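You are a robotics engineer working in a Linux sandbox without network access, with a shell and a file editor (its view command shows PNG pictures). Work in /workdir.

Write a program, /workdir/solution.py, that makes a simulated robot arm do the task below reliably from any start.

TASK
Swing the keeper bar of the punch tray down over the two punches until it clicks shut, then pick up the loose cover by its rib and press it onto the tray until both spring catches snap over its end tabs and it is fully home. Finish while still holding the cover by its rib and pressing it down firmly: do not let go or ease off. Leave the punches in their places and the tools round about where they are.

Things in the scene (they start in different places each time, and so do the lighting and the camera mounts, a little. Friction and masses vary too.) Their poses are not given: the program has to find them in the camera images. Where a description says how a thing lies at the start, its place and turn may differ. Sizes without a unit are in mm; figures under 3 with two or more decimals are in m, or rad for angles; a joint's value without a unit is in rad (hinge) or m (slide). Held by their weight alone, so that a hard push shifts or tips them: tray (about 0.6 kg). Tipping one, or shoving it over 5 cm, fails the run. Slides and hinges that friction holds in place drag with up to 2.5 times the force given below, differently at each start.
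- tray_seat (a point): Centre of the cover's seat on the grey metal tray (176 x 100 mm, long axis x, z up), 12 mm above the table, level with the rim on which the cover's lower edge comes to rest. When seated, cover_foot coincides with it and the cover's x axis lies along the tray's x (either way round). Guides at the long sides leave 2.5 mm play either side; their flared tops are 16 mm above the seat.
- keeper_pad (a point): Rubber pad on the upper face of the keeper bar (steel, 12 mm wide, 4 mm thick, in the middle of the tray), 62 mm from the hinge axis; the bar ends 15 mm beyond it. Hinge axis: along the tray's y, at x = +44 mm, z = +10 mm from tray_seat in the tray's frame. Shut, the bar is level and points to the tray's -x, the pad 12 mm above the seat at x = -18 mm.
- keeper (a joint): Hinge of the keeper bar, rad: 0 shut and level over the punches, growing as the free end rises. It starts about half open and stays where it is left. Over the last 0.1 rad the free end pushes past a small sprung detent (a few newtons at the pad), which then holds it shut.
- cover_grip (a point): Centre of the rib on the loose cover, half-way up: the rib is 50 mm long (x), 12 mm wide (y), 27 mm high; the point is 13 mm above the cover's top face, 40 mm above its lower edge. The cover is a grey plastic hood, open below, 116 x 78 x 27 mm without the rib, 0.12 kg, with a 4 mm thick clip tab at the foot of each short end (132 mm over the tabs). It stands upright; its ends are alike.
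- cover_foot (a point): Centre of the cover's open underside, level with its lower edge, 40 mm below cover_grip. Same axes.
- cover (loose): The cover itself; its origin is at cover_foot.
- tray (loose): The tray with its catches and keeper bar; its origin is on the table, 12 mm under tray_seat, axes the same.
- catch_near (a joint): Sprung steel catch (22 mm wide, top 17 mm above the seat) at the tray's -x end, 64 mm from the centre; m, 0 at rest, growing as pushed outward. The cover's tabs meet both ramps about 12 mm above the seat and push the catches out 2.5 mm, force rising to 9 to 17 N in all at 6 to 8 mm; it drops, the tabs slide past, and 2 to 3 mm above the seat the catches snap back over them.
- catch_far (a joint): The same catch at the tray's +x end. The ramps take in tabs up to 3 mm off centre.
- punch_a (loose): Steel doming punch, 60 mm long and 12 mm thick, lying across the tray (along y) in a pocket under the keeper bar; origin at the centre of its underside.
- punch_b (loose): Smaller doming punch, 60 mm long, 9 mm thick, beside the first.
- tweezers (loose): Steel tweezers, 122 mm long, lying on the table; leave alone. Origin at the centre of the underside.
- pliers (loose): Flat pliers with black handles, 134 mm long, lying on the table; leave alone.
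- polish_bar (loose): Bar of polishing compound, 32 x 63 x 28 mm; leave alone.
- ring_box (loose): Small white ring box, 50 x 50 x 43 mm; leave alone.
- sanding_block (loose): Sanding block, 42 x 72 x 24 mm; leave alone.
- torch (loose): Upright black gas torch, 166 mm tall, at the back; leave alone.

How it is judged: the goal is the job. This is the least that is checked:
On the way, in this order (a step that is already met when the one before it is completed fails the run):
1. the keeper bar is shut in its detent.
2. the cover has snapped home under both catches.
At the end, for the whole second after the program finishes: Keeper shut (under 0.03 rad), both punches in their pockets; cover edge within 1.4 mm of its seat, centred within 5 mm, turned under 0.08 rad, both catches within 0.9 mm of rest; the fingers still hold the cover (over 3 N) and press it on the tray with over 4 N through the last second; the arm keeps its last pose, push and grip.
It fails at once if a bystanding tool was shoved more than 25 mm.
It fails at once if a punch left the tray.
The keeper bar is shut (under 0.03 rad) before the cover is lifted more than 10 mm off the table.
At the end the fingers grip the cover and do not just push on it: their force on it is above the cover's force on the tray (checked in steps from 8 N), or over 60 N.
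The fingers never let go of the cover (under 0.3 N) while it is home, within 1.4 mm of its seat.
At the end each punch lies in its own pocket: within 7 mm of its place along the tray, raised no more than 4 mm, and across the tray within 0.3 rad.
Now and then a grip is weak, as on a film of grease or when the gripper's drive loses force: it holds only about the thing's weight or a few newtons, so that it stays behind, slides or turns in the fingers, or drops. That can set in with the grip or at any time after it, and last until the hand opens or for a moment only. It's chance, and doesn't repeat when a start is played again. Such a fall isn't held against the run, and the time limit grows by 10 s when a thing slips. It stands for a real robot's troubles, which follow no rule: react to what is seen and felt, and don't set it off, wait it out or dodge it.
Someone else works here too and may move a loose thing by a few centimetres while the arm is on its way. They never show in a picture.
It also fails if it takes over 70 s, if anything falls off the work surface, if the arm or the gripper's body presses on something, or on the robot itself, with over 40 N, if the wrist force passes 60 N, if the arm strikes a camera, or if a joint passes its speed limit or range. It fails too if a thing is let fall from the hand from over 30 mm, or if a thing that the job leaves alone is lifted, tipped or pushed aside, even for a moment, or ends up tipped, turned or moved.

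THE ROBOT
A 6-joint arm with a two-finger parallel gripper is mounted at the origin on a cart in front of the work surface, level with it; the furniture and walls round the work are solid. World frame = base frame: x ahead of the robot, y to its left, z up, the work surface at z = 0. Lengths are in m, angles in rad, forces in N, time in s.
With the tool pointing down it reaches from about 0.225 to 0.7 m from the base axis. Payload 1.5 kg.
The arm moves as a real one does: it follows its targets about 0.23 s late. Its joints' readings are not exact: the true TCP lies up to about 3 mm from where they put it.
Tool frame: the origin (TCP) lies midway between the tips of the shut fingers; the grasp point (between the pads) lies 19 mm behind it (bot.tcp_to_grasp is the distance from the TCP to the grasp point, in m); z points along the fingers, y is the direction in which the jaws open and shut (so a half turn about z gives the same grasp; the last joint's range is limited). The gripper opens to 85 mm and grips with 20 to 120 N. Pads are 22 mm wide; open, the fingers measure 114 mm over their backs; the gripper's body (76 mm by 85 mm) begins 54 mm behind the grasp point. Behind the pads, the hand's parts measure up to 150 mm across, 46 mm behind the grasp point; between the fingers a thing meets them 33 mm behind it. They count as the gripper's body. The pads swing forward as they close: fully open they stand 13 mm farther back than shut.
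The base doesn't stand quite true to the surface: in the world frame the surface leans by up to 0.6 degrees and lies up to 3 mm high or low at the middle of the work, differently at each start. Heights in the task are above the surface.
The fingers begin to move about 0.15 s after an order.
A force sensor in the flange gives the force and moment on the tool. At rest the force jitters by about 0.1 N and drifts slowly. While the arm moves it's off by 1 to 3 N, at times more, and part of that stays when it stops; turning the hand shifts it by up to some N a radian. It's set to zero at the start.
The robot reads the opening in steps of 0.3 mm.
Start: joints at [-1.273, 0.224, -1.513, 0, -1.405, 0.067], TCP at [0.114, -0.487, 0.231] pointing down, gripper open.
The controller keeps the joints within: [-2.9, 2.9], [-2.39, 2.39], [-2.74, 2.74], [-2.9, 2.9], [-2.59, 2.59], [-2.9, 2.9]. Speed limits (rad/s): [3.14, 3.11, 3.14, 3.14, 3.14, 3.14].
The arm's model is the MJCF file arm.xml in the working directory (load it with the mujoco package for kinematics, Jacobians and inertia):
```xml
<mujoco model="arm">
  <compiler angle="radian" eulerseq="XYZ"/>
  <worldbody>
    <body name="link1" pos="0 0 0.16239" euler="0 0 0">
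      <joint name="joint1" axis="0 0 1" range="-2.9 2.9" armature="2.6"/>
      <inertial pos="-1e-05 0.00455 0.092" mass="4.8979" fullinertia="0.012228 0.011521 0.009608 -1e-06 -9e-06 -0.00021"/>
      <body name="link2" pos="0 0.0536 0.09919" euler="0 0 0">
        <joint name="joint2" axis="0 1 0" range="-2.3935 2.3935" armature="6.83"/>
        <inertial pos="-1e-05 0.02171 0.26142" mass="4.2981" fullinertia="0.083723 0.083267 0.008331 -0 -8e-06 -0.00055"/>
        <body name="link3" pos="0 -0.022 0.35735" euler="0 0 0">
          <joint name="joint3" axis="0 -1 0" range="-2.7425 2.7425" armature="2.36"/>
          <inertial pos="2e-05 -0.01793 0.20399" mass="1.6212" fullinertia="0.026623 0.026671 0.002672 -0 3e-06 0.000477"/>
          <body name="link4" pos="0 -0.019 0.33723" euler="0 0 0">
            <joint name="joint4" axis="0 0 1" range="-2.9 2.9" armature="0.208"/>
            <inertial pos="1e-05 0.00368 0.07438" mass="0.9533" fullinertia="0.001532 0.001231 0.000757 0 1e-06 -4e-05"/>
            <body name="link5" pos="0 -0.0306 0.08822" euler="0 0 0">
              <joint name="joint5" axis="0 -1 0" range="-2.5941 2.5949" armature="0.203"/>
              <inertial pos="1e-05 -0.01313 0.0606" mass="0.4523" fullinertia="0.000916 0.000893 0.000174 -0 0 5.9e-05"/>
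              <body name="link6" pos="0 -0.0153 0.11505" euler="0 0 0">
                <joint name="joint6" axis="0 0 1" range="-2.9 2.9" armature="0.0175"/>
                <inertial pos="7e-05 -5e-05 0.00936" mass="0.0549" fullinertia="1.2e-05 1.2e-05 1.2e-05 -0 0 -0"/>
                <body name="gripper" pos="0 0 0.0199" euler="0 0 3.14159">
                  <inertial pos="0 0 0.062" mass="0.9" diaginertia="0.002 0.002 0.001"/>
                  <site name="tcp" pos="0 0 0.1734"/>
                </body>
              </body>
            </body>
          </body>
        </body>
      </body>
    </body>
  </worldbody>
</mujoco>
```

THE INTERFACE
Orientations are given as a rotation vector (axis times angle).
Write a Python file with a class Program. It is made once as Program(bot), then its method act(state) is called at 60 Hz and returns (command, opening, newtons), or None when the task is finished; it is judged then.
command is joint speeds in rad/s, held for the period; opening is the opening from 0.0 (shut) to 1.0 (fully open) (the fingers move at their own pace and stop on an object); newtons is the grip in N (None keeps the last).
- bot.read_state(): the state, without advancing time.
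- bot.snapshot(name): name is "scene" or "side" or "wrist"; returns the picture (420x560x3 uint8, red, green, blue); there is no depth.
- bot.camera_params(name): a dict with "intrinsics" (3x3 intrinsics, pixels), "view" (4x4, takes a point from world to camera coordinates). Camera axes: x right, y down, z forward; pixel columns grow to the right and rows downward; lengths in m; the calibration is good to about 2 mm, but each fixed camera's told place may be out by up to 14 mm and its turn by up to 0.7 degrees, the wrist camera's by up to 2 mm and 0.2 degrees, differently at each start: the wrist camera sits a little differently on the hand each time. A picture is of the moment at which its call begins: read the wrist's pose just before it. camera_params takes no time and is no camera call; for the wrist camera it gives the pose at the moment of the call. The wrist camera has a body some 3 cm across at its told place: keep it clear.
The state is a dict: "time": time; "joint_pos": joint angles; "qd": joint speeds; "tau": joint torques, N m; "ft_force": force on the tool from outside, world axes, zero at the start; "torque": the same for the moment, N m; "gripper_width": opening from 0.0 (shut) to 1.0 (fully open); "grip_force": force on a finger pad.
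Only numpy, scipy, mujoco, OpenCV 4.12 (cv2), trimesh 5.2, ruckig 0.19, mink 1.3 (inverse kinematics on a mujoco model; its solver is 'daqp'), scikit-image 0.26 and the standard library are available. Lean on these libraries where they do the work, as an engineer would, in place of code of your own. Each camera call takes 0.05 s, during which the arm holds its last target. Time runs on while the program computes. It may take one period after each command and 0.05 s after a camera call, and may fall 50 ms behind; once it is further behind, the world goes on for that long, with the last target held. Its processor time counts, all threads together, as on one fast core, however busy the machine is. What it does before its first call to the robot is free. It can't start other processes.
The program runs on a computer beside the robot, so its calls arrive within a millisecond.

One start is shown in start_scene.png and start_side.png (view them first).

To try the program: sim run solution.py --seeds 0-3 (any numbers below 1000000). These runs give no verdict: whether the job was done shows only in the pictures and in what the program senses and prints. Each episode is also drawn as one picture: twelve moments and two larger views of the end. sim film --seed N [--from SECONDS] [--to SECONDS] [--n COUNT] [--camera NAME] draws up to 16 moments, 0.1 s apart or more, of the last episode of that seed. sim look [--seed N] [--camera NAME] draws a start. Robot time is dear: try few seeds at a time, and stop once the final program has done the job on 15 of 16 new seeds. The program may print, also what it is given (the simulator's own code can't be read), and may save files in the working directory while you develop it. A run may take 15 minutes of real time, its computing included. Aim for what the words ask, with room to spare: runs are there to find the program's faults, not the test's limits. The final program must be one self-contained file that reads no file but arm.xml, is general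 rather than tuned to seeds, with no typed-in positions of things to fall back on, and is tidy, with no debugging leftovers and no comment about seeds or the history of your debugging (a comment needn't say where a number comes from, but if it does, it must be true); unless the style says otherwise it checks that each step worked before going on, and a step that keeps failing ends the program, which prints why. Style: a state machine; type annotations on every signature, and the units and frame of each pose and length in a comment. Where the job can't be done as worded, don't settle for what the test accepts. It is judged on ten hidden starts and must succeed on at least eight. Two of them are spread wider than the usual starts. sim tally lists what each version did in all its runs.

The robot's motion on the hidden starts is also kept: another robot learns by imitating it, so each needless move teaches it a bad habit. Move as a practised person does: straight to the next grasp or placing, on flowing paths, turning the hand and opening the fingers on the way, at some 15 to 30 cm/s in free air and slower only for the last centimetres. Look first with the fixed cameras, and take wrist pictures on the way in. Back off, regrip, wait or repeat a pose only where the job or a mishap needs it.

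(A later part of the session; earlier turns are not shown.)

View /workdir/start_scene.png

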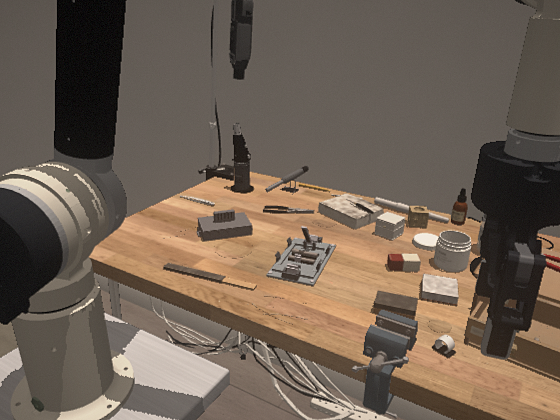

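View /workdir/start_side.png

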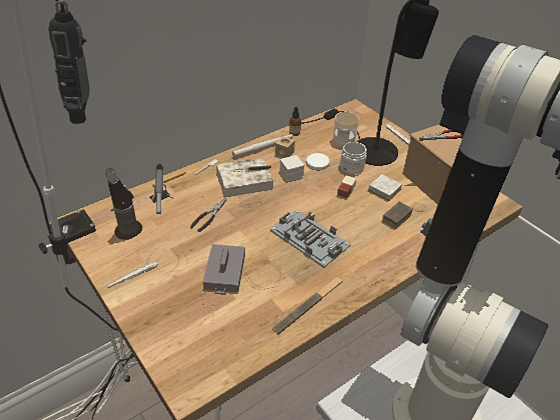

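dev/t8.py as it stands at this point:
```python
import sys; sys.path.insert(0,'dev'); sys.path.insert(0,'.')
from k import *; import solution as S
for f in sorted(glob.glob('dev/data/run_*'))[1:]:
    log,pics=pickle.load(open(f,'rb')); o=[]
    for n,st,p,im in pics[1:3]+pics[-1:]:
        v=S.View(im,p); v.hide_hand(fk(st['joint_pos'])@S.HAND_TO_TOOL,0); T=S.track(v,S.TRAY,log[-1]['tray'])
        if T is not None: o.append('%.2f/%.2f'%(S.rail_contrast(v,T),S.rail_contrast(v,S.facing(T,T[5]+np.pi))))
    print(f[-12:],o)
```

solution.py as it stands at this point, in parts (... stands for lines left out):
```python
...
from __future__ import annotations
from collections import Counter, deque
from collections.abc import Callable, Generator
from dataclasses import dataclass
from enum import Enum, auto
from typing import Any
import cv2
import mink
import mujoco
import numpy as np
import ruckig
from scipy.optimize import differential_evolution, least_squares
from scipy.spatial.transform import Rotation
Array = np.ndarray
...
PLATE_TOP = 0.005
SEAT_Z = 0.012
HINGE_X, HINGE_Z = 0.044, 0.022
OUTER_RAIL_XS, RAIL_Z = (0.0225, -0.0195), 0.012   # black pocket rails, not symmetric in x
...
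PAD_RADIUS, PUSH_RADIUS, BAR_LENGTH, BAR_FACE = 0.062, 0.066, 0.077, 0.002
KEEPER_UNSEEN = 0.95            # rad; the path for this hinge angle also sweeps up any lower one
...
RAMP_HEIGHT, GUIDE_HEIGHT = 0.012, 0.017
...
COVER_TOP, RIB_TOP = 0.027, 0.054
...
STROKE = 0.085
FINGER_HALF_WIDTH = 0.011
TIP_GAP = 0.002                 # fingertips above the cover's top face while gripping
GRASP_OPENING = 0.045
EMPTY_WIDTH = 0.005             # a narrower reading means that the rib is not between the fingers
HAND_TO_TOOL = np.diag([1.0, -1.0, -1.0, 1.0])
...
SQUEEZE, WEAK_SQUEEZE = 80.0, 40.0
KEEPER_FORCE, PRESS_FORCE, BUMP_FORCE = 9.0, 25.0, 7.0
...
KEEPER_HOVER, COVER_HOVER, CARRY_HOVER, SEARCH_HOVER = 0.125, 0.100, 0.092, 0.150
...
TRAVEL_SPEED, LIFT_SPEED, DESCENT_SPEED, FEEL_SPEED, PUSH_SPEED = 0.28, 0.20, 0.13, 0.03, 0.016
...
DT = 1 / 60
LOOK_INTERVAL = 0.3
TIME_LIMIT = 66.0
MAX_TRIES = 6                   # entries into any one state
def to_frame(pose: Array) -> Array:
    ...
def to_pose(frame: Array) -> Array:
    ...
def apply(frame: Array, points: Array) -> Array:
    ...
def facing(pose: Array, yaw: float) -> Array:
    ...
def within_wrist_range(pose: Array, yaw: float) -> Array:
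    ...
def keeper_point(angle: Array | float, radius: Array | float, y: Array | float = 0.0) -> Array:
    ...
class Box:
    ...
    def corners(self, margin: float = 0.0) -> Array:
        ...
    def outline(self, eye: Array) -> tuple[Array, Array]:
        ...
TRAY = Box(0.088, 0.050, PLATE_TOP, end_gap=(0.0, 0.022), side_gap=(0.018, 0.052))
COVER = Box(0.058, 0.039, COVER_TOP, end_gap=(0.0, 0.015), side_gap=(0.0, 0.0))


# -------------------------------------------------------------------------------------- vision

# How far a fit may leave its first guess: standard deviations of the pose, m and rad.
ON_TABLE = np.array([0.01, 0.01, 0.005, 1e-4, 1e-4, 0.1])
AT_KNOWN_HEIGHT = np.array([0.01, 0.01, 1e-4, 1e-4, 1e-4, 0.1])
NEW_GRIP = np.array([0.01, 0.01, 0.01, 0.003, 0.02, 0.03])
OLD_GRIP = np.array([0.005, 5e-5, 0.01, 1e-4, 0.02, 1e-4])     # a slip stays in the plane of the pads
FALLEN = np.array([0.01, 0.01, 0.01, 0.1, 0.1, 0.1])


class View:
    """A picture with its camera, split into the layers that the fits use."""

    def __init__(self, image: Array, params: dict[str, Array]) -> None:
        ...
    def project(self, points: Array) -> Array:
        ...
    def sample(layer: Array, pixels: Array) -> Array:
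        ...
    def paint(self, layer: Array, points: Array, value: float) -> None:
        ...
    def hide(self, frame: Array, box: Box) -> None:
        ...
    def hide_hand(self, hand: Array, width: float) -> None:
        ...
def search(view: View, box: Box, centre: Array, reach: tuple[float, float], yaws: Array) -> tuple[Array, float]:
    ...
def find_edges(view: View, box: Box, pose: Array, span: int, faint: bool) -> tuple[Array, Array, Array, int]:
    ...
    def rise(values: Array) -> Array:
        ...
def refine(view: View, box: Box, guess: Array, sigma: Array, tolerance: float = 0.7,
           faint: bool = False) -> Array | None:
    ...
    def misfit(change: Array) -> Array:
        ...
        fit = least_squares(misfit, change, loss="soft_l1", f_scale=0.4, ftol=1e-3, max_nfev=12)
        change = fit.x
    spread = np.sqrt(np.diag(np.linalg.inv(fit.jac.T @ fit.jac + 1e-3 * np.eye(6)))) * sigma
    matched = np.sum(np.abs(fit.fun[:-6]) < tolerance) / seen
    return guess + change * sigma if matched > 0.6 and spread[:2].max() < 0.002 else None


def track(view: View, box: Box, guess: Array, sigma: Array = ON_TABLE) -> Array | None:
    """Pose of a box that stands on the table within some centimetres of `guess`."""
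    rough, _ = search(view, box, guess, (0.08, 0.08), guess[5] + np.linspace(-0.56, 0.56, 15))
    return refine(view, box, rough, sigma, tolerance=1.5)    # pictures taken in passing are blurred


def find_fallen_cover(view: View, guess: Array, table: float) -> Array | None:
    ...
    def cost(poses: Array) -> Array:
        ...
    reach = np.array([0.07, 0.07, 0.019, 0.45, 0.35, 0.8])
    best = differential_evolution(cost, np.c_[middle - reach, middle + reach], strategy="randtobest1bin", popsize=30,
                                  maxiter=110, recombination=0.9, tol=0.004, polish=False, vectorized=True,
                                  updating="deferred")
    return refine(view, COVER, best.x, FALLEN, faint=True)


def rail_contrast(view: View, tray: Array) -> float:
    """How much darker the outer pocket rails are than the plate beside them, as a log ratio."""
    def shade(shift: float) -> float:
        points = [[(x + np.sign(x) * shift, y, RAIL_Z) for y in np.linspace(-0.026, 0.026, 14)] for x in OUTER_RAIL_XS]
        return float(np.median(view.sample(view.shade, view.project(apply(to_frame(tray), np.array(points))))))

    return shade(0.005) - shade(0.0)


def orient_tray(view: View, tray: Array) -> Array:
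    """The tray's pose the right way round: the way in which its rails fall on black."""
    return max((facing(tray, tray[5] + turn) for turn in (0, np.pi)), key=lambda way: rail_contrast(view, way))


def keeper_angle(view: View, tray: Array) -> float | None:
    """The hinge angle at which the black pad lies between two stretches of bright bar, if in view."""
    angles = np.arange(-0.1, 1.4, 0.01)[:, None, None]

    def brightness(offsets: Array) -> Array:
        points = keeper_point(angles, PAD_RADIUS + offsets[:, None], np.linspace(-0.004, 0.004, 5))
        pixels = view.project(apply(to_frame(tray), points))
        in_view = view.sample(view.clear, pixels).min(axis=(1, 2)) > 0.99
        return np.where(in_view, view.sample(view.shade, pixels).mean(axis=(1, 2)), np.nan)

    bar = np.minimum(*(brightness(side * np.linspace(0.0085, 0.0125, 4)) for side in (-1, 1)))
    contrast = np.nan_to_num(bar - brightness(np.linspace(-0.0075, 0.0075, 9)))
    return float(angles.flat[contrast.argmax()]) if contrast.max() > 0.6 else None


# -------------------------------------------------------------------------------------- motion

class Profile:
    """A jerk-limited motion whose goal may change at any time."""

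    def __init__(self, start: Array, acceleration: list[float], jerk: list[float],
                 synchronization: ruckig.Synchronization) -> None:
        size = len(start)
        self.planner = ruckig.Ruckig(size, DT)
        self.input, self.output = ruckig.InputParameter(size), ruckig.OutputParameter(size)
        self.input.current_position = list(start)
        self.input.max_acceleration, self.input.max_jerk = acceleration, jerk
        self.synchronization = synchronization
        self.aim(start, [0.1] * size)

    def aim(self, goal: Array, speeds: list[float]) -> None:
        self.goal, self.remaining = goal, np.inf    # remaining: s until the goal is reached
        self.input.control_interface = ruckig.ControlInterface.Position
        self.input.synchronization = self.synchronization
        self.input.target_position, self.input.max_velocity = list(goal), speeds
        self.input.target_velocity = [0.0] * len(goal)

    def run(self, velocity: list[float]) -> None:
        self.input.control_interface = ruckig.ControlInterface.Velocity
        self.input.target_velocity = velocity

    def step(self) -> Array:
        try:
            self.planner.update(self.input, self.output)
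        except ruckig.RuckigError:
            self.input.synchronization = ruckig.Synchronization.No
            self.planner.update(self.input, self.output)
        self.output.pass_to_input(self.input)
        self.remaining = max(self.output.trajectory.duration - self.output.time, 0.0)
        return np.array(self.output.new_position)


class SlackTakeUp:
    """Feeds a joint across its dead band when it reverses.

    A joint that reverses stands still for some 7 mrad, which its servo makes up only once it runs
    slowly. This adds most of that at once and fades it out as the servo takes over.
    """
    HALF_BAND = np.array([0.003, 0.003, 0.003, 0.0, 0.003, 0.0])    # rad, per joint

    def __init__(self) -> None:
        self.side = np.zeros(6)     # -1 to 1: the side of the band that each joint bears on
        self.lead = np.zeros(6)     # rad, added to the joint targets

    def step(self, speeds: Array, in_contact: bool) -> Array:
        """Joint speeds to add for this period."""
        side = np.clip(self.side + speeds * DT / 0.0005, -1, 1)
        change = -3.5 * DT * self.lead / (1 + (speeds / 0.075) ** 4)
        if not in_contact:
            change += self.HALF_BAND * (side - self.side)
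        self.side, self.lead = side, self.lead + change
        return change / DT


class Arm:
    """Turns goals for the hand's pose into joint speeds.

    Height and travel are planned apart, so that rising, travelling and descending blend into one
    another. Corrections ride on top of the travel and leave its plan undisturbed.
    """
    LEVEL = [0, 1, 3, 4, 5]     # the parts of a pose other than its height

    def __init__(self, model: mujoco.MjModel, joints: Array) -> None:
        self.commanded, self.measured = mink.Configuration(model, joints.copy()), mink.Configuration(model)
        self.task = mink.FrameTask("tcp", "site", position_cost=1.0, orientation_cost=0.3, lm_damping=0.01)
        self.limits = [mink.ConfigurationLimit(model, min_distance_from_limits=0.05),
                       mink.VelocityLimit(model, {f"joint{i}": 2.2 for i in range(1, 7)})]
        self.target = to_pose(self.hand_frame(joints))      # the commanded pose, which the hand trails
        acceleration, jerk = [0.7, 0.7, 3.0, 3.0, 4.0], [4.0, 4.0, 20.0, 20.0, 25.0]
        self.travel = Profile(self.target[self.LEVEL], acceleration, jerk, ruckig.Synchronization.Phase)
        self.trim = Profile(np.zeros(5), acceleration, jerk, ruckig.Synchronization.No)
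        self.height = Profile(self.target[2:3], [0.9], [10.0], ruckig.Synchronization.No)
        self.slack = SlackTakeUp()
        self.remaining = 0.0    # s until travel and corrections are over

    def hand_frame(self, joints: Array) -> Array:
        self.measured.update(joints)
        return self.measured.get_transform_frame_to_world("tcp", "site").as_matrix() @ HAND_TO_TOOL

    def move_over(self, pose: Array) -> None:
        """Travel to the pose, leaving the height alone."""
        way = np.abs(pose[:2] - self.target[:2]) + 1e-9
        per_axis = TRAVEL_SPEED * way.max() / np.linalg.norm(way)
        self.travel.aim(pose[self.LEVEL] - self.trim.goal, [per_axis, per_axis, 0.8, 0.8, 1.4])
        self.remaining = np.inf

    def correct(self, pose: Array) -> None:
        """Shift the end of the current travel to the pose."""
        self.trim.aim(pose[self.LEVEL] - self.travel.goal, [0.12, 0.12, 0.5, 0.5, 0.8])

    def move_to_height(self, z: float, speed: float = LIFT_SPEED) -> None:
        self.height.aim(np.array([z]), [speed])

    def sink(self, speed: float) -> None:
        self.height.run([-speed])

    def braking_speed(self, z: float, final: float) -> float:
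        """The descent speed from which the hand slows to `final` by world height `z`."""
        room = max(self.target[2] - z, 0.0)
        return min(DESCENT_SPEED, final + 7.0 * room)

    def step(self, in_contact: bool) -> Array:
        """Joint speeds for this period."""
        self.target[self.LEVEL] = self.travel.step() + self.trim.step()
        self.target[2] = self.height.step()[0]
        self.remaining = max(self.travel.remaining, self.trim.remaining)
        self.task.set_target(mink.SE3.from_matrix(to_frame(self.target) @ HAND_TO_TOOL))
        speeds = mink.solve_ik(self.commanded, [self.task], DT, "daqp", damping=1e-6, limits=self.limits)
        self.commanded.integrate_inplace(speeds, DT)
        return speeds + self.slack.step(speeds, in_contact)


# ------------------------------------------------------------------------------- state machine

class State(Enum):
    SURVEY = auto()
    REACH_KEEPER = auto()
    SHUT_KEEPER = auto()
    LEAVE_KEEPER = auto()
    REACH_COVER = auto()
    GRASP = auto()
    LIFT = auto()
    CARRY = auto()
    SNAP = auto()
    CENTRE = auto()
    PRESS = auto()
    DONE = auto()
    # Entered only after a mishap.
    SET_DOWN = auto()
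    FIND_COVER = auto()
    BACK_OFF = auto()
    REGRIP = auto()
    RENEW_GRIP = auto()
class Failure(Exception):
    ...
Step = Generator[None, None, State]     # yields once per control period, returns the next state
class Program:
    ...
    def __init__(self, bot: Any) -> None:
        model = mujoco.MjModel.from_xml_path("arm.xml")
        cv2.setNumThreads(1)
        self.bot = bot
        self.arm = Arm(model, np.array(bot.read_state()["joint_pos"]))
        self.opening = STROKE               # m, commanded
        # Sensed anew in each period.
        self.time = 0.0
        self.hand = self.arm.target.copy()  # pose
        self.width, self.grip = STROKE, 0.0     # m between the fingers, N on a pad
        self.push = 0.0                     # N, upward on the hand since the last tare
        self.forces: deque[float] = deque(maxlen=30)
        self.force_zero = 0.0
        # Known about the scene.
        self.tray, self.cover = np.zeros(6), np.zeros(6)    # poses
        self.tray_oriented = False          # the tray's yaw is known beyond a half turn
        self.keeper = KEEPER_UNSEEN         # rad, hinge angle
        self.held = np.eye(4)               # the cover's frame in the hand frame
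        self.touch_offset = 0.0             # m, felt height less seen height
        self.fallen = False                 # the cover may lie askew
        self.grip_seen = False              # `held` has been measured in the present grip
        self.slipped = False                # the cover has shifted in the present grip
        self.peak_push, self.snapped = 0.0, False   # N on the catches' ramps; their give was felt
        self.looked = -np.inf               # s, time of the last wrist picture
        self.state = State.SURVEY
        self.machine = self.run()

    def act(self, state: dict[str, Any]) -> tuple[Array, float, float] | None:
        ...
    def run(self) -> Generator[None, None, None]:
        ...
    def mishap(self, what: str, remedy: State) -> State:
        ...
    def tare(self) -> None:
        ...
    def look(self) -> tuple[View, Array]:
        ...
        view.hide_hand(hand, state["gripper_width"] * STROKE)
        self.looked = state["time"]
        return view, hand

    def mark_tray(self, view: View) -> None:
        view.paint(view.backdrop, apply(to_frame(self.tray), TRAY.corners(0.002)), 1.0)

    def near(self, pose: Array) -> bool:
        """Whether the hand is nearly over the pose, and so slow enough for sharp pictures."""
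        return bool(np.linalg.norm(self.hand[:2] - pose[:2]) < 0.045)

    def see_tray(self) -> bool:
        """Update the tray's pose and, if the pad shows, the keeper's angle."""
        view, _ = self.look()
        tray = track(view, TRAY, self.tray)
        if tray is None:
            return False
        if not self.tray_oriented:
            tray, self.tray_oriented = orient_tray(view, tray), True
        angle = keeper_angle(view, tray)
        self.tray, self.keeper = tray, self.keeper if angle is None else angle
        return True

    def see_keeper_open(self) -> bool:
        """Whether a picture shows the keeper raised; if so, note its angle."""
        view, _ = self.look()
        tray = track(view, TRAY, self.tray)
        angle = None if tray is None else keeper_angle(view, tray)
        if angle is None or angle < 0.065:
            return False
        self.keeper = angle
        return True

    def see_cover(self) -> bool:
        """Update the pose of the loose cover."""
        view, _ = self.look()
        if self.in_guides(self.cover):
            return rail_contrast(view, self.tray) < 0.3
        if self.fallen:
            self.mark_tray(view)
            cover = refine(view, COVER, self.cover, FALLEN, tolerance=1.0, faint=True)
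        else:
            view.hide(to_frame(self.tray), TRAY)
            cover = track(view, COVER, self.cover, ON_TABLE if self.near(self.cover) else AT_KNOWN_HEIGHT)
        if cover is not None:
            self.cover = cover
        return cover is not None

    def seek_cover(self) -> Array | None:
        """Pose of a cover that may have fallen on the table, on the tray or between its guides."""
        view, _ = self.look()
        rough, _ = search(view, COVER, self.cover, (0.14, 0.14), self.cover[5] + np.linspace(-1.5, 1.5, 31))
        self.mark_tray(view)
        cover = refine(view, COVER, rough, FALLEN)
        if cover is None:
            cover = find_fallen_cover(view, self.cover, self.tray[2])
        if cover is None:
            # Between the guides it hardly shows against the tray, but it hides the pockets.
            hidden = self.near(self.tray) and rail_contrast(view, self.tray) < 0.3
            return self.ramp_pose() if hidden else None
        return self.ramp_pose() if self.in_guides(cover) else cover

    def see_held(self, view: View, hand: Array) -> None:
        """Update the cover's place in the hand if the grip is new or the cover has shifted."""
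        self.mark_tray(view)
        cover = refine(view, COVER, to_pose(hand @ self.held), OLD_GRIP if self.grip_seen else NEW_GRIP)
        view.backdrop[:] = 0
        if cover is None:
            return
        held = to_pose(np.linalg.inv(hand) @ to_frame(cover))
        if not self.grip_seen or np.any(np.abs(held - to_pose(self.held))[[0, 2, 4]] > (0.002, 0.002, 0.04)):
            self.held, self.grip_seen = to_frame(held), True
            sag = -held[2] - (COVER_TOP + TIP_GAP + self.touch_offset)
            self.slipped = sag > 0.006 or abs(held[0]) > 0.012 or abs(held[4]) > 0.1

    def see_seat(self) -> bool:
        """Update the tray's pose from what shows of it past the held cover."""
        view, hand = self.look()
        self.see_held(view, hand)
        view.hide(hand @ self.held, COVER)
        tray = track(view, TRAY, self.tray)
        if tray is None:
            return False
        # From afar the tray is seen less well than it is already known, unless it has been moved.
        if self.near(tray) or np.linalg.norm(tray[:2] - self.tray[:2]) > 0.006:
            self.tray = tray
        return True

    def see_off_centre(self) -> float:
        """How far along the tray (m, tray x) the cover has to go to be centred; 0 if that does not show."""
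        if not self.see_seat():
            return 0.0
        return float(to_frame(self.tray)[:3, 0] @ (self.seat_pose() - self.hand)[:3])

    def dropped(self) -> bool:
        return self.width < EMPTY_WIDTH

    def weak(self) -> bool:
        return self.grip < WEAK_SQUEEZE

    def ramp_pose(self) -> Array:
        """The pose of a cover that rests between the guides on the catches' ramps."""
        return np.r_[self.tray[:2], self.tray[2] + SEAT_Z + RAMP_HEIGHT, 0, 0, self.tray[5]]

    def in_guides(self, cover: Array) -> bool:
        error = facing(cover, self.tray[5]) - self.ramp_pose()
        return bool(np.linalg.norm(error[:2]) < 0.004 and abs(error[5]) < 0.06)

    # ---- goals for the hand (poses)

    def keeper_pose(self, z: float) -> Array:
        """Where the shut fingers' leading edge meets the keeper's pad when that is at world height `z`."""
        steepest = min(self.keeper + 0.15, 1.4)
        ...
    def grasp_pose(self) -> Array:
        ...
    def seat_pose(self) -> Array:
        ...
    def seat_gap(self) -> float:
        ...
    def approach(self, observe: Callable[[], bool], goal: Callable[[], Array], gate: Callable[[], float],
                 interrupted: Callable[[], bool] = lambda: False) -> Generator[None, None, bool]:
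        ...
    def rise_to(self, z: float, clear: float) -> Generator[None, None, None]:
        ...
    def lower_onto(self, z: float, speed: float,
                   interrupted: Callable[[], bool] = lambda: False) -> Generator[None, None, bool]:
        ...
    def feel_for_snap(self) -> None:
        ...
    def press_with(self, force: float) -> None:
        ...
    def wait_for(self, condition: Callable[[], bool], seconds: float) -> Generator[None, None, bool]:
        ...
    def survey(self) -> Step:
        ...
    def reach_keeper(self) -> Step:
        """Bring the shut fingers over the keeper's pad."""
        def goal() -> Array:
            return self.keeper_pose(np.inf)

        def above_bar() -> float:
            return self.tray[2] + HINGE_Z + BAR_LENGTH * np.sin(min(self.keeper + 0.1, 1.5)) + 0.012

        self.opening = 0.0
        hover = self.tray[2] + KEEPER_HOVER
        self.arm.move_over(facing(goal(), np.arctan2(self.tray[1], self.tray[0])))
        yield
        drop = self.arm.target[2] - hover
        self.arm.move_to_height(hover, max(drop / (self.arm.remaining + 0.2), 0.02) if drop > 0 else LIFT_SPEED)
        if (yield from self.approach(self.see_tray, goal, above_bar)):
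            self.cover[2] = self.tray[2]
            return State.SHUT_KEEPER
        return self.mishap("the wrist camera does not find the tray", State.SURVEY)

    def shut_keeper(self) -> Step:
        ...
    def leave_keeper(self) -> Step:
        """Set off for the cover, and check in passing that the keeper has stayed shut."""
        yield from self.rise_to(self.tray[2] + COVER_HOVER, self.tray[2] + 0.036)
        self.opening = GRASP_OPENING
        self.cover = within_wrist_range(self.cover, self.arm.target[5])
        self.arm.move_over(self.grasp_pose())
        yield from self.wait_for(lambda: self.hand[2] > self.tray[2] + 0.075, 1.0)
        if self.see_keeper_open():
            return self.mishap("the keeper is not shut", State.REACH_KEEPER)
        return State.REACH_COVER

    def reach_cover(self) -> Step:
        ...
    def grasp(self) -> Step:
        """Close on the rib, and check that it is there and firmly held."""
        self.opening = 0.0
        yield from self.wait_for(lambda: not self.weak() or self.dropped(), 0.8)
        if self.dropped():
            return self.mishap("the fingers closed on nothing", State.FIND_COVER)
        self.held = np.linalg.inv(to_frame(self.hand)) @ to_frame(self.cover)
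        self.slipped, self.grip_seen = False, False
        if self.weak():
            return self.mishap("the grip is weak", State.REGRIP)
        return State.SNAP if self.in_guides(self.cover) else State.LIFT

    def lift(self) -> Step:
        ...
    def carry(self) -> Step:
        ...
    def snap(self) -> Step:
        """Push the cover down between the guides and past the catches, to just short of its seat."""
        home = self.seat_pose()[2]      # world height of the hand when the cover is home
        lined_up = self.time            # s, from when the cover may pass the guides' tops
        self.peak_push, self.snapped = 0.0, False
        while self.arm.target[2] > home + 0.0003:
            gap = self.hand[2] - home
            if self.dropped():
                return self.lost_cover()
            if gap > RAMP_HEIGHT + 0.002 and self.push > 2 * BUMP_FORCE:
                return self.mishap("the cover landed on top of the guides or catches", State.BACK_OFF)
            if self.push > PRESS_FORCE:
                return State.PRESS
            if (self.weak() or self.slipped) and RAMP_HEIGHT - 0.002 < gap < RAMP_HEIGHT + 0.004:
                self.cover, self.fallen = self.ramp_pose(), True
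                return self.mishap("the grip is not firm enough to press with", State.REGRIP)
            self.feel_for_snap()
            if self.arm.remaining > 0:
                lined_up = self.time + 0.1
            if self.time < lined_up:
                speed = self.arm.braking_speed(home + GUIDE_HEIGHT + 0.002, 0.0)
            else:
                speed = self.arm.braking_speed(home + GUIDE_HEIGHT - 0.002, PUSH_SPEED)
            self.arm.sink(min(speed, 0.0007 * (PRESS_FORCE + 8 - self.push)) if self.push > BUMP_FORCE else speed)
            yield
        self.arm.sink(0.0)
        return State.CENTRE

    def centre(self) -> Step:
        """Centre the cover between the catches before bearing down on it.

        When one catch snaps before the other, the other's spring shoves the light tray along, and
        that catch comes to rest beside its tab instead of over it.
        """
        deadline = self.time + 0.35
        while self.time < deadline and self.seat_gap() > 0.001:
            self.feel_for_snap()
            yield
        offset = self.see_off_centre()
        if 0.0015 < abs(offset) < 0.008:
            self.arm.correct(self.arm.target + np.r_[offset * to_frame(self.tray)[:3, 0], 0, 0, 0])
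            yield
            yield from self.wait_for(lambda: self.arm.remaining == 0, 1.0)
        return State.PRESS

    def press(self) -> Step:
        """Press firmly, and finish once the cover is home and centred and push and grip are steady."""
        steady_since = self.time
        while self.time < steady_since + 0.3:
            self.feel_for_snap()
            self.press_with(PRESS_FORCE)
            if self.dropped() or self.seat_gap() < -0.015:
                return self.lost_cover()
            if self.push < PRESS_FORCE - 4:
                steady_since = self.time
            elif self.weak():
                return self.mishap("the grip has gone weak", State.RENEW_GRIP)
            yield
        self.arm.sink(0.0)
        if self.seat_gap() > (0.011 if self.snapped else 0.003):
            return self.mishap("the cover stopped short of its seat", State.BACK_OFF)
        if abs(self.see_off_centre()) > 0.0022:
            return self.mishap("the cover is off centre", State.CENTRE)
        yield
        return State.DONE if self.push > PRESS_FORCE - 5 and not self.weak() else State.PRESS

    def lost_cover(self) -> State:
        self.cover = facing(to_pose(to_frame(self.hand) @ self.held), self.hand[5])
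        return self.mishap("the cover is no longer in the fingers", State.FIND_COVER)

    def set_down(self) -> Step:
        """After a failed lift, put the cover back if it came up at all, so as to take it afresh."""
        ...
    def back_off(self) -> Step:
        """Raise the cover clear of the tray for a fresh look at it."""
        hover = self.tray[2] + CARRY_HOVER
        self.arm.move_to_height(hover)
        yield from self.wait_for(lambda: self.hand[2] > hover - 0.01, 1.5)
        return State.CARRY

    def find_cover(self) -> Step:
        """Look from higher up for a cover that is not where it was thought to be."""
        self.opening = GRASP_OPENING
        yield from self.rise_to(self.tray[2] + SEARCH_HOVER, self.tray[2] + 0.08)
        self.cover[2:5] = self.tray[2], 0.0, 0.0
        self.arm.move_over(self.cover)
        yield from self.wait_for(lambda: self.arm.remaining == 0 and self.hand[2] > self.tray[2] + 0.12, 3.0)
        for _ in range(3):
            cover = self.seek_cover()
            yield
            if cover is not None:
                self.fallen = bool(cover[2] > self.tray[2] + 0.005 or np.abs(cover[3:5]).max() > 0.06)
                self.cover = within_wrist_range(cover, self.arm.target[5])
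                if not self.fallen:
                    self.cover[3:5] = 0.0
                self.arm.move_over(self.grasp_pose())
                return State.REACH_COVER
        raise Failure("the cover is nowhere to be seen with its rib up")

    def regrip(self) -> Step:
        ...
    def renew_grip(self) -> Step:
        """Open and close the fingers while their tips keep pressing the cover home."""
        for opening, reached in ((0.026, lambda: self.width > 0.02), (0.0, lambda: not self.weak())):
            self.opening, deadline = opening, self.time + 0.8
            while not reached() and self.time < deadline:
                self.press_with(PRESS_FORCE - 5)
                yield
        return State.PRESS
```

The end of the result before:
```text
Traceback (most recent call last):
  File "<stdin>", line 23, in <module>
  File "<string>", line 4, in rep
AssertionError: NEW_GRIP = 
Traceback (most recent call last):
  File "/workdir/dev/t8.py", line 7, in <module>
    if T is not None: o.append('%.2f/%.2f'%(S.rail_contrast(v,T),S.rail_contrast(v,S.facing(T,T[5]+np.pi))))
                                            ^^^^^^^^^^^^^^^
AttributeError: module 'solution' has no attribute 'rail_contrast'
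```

```bash
cd /workdir; grep -c "rail_contrast" solution.py; grep -n "NEW_GRIP = " solution.py; cp solution.py dev/before_edit.py; cat > dev/e9.py <<'E'
exec(open('dev/ed.py').read())
block("def orient_tray(","def keeper_angle(",'''def rail_contrast(view: View, tray: Array) -> float:
    """How much darker the outer pocket rails are than the plate beside them, as a log ratio."""
    def shade(shift: float) -> float:
        points = [[(x + np.sign(x) * shift, y, RAIL_Z) for y in np.linspace(-0.026, 0.026, 14)] for x in OUTER_RAIL_XS]
        return float(np.median(view.sample(view.shade, view.project(apply(to_frame(tray), np.array(points))))))

    return shade(0.005) - shade(0.0)


def orient_tray(view: View, tray: Array) -> Array:
    """The tray's pose the right way round: the way in which its rails fall on black."""
    return max((facing(tray, tray[5] + turn) for turn in (0, np.pi)), key=lambda way: rail_contrast(view, way))


''')
rep('''def track(view: View, box: Box, guess: Array) -> Array | None:
''','''def track(view: View, box: Box, guess: Array, sigma: Array = ON_TABLE) -> Array | None:
''')
rep("rough, ON_TABLE, tolerance=1.5) ","rough, sigma, tolerance=1.5) ")
rep("\nNEW_GRIP = ","\nAT_KNOWN_HEIGHT = np.array([0.01, 0.01, 1e-4, 1e-4, 1e-4, 0.1])\nNEW_GRIP = ")
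block("    def see_keeper(","    def see_held(",'''    def near(self, pose: Array) -> bool:
        """Whether the hand is nearly over the pose, and so slow enough for sharp pictures."""
        return bool(np.linalg.norm(self.hand[:2] - pose[:2]) < 0.045)

    def see_tray(self) -> bool:
        """Update the tray's pose and, if the pad shows, the keeper's angle."""
        view, _ = self.look()
        tray = track(view, TRAY, self.tray)
        if tray is None:
            return False
        if not self.tray_oriented:
            tray, self.tray_oriented = orient_tray(view, tray), True
        angle = keeper_angle(view, tray)
        self.tray, self.keeper = tray, self.keeper if angle is None else angle
        return True

    def see_keeper_open(self) -> bool:
        """Whether a picture shows the keeper raised; if so, note its angle."""
        view, _ = self.look()
        tray = track(view, TRAY, self.tray)
        angle = None if tray is None else keeper_angle(view, tray)
        if angle is None or angle < 0.065:
            return False
        self.keeper = angle
        return True

    def see_cover(self) -> bool:
        """Update the pose of the loose cover."""
        view, _ = self.look()
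        if self.in_guides(self.cover):
            return rail_contrast(view, self.tray) < 0.3
        if self.fallen:
            self.mark_tray(view)
            cover = refine(view, COVER, self.cover, FALLEN, tolerance=1.0, faint=True)
        else:
            view.hide(to_frame(self.tray), TRAY)
            cover = track(view, COVER, self.cover, ON_TABLE if self.near(self.cover) else AT_KNOWN_HEIGHT)
        if cover is not None:
            self.cover = cover
        return cover is not None

    def seek_cover(self) -> Array | None:
        """Pose of a cover that may have fallen on the table, on the tray or between its guides."""
        view, _ = self.look()
        rough, _ = search(view, COVER, self.cover, (0.14, 0.14), self.cover[5] + np.linspace(-1.5, 1.5, 31))
        self.mark_tray(view)
        cover = refine(view, COVER, rough, FALLEN)
        if cover is None:
            cover = find_fallen_cover(view, self.cover, self.tray[2])
        if cover is None:
            # Between the guides it hardly shows against the tray, but it hides the pockets.
            hidden = self.near(self.tray) and rail_contrast(view, self.tray) < 0.3
            return self.ramp_pose() if hidden else None
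        return self.ramp_pose() if self.in_guides(cover) else cover

''')
rep("if np.linalg.norm(hand[:2, 3] - tray[:2]) < 0.04 or","if self.near(tray) or")
rep('''    def dropped(self) -> bool:
        return self.width < EMPTY_WIDTH
''','''    def see_off_centre(self) -> float:
        """How far along the tray (m, tray x) the cover has to go to be centred; 0 if that does not show."""
        if not self.see_seat():
            return 0.0
        return float(to_frame(self.tray)[:3, 0] @ (self.seat_pose() - self.hand)[:3])

    def dropped(self) -> bool:
        return self.width < EMPTY_WIDTH

    def weak(self) -> bool:
        return self.grip < WEAK_SQUEEZE

    def ramp_pose(self) -> Array:
        """The pose of a cover that rests between the guides on the catches' ramps."""
        return np.r_[self.tray[:2], self.tray[2] + SEAT_Z + RAMP_HEIGHT, 0, 0, self.tray[5]]

    def in_guides(self, cover: Array) -> bool:
        error = facing(cover, self.tray[5]) - self.ramp_pose()
        return bool(np.linalg.norm(error[:2]) < 0.004 and abs(error[5]) < 0.06)
''')
rep("self.approach(self.see_keeper, goal, above_bar)):\n","self.approach(self.see_tray, goal, above_bar)):\n            self.cover[2] = self.tray[2]\n")
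rep('''        self.see_keeper()
        yield
        if self.keeper > 0.065:
''','''        if self.see_keeper_open():
''')
rep('''        if self.grip < WEAK_SQUEEZE:
            return self.mishap("the grip is weak", State.REGRIP)
        error = self.hand - self.seat_pose()
        if np.all(np.abs(error) < (0.003, 0.0035, RAMP_HEIGHT + 0.003, 0.05, 0.05, 0.05)):
            return State.SNAP       # it already lies between the guides
        return State.LIFT
''','''        if self.weak():
            return self.mishap("the grip is weak", State.REGRIP)
        return State.SNAP if self.in_guides(self.cover) else State.LIFT
''')
rep("lambda: self.grip > WEAK_SQUEEZE or self.dropped()","lambda: not self.weak() or self.dropped()")
rep('''        def weak() -> bool:
            return self.grip < WEAK_SQUEEZE

''','')
s=s.replace(" weak()"," self.weak()")
block("            if (self.grip < WEAK_SQUEEZE or self.slipped)","    def lost_cover(",'''            if (self.weak() or self.slipped) and RAMP_HEIGHT - 0.002 < gap < RAMP_HEIGHT + 0.004:
                self.cover, self.fallen = self.ramp_pose(), True
                return self.mishap("the grip is not firm enough to press with", State.REGRIP)
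            self.feel_for_snap()
            if self.arm.remaining > 0:
                lined_up = self.time + 0.1
            if self.time < lined_up:
                speed = self.arm.braking_speed(home + GUIDE_HEIGHT + 0.002, 0.0)
            else:
                speed = self.arm.braking_speed(home + GUIDE_HEIGHT - 0.002, PUSH_SPEED)
            self.arm.sink(min(speed, 0.0007 * (PRESS_FORCE + 8 - self.push)) if self.push > BUMP_FORCE else speed)
            yield
        self.arm.sink(0.0)
        return State.CENTRE

    def centre(self) -> Step:
        """Centre the cover between the catches before bearing down on it.

        When one catch snaps before the other, the other's spring shoves the light tray along, and
        that catch comes to rest beside its tab instead of over it.
        """
        deadline = self.time + 0.35
        while self.time < deadline and self.seat_gap() > 0.001:
            self.feel_for_snap()
            yield
        offset = self.see_off_centre()
        if 0.0015 < abs(offset) < 0.008:
            self.arm.correct(self.arm.target + np.r_[offset * to_frame(self.tray)[:3, 0], 0, 0, 0])
            yield
            yield from self.wait_for(lambda: self.arm.remaining == 0, 1.0)
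        return State.PRESS

    def press(self) -> Step:
        """Press firmly, and finish once the cover is home and centred and push and grip are steady."""
        steady_since = self.time
        while self.time < steady_since + 0.3:
            self.feel_for_snap()
            self.press_with(PRESS_FORCE)
            if self.dropped() or self.seat_gap() < -0.015:
                return self.lost_cover()
            if self.push < PRESS_FORCE - 4:
                steady_since = self.time
            elif self.weak():
                return self.mishap("the grip has gone weak", State.RENEW_GRIP)
            yield
        self.arm.sink(0.0)
        if self.seat_gap() > (0.011 if self.snapped else 0.003):
            return self.mishap("the cover stopped short of its seat", State.BACK_OFF)
        if abs(self.see_off_centre()) > 0.0022:
            return self.mishap("the cover is off centre", State.CENTRE)
        yield
        return State.DONE if self.push > PRESS_FORCE - 5 and not self.weak() else State.PRESS

''')
rep("        self.peak_push, self.snapped = 0.0, False\n        while","        lined_up = self.time            # s, from when the cover may pass the guides' tops\n        self.peak_push, self.snapped = 0.0, False\n        while")
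i=s.index("    def find_cover("); head,tail=s[:i],s[i:]; s=tail
block("            view, _ = self.look()\n","            yield\n            if cover is not None:","            cover = self.seek_cover()\n")
s=head+s
rep("lambda: self.grip > WEAK_SQUEEZE)):","lambda: not self.weak())):")
rep("ARM_LAG = 0.23\n","")
save()
w=open('dev/wrap.txt').read().replace('see_keeper','see_tray')
w=w.replace("    def see_cover(s):","    def see_off_centre(s):\n        r=super().see_off_centre(); print('  %.2f off %.1f F %.0f'%(s.time,r*1e3,s.push)); return r\n    def see_cover(s):")
w=w.replace("r=super().see_held(*a); print('  %.2f held'%s.time,r,_f(to_pose(s.held))); return r","h=s.held; super().see_held(*a)\n        if s.held is not h: print('  %.2f held'%s.time,_f(to_pose(s.held)))")
w=w.replace("print('       seat'","print('  %.2f seat'%s.time")
open('dev/wrap.txt','w').write(w)
E
python dev/e9.py && python dev/t8.py
```

```text
0
139:NEW_GRIP = np.array([0.01, 0.01, 0.01, 0.003, 0.02, 0.03])
477:    RENEW_GRIP = auto()
64297309.pkl ['0.74/-0.22', '0.87/-0.63', '0.00/0.32']
64505929.pkl ['0.92/0.50', '0.80/-0.21', '0.00/0.01']
64505989.pkl ['0.78/-0.00', '0.87/-0.63', '-0.00/-0.03']
26664925.pkl ['0.74/-0.02', '0.72/-0.57', '0.22/0.22']
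15434544.pkl ['0.86/-0.04', '0.51/-0.28', '-0.00/0.11']
70404394.pkl ['0.88/-0.02', '0.67/-0.57', '-0.00/0.00']
31337319.pkl ['0.84/-0.02', '0.98/-0.70', '0.00/-0.00']
38883612.pkl ['0.79/-0.00', '0.88/-0.51', '0.00/0.00']
56567851.pkl ['0.84/-0.02', '0.93/-0.92', '-0.01/0.01']
35127527.pkl ['0.31/-0.00', '0.33/-0.32', '0.99/-0.49']
36352137.pkl ['0.71/0.04', '0.46/-0.48', '-0.00/-0.14']
19404217.pkl ['0.42/-0.00', '0.90/-0.19', '-0.00/-0.02']
38412854.pkl ['1.40/-0.17', '0.69/-0.34', '-0.00/-0.00']
14883080.pkl ['0.79/0.42', '0.75/-0.42', '0.00/-0.00']
```

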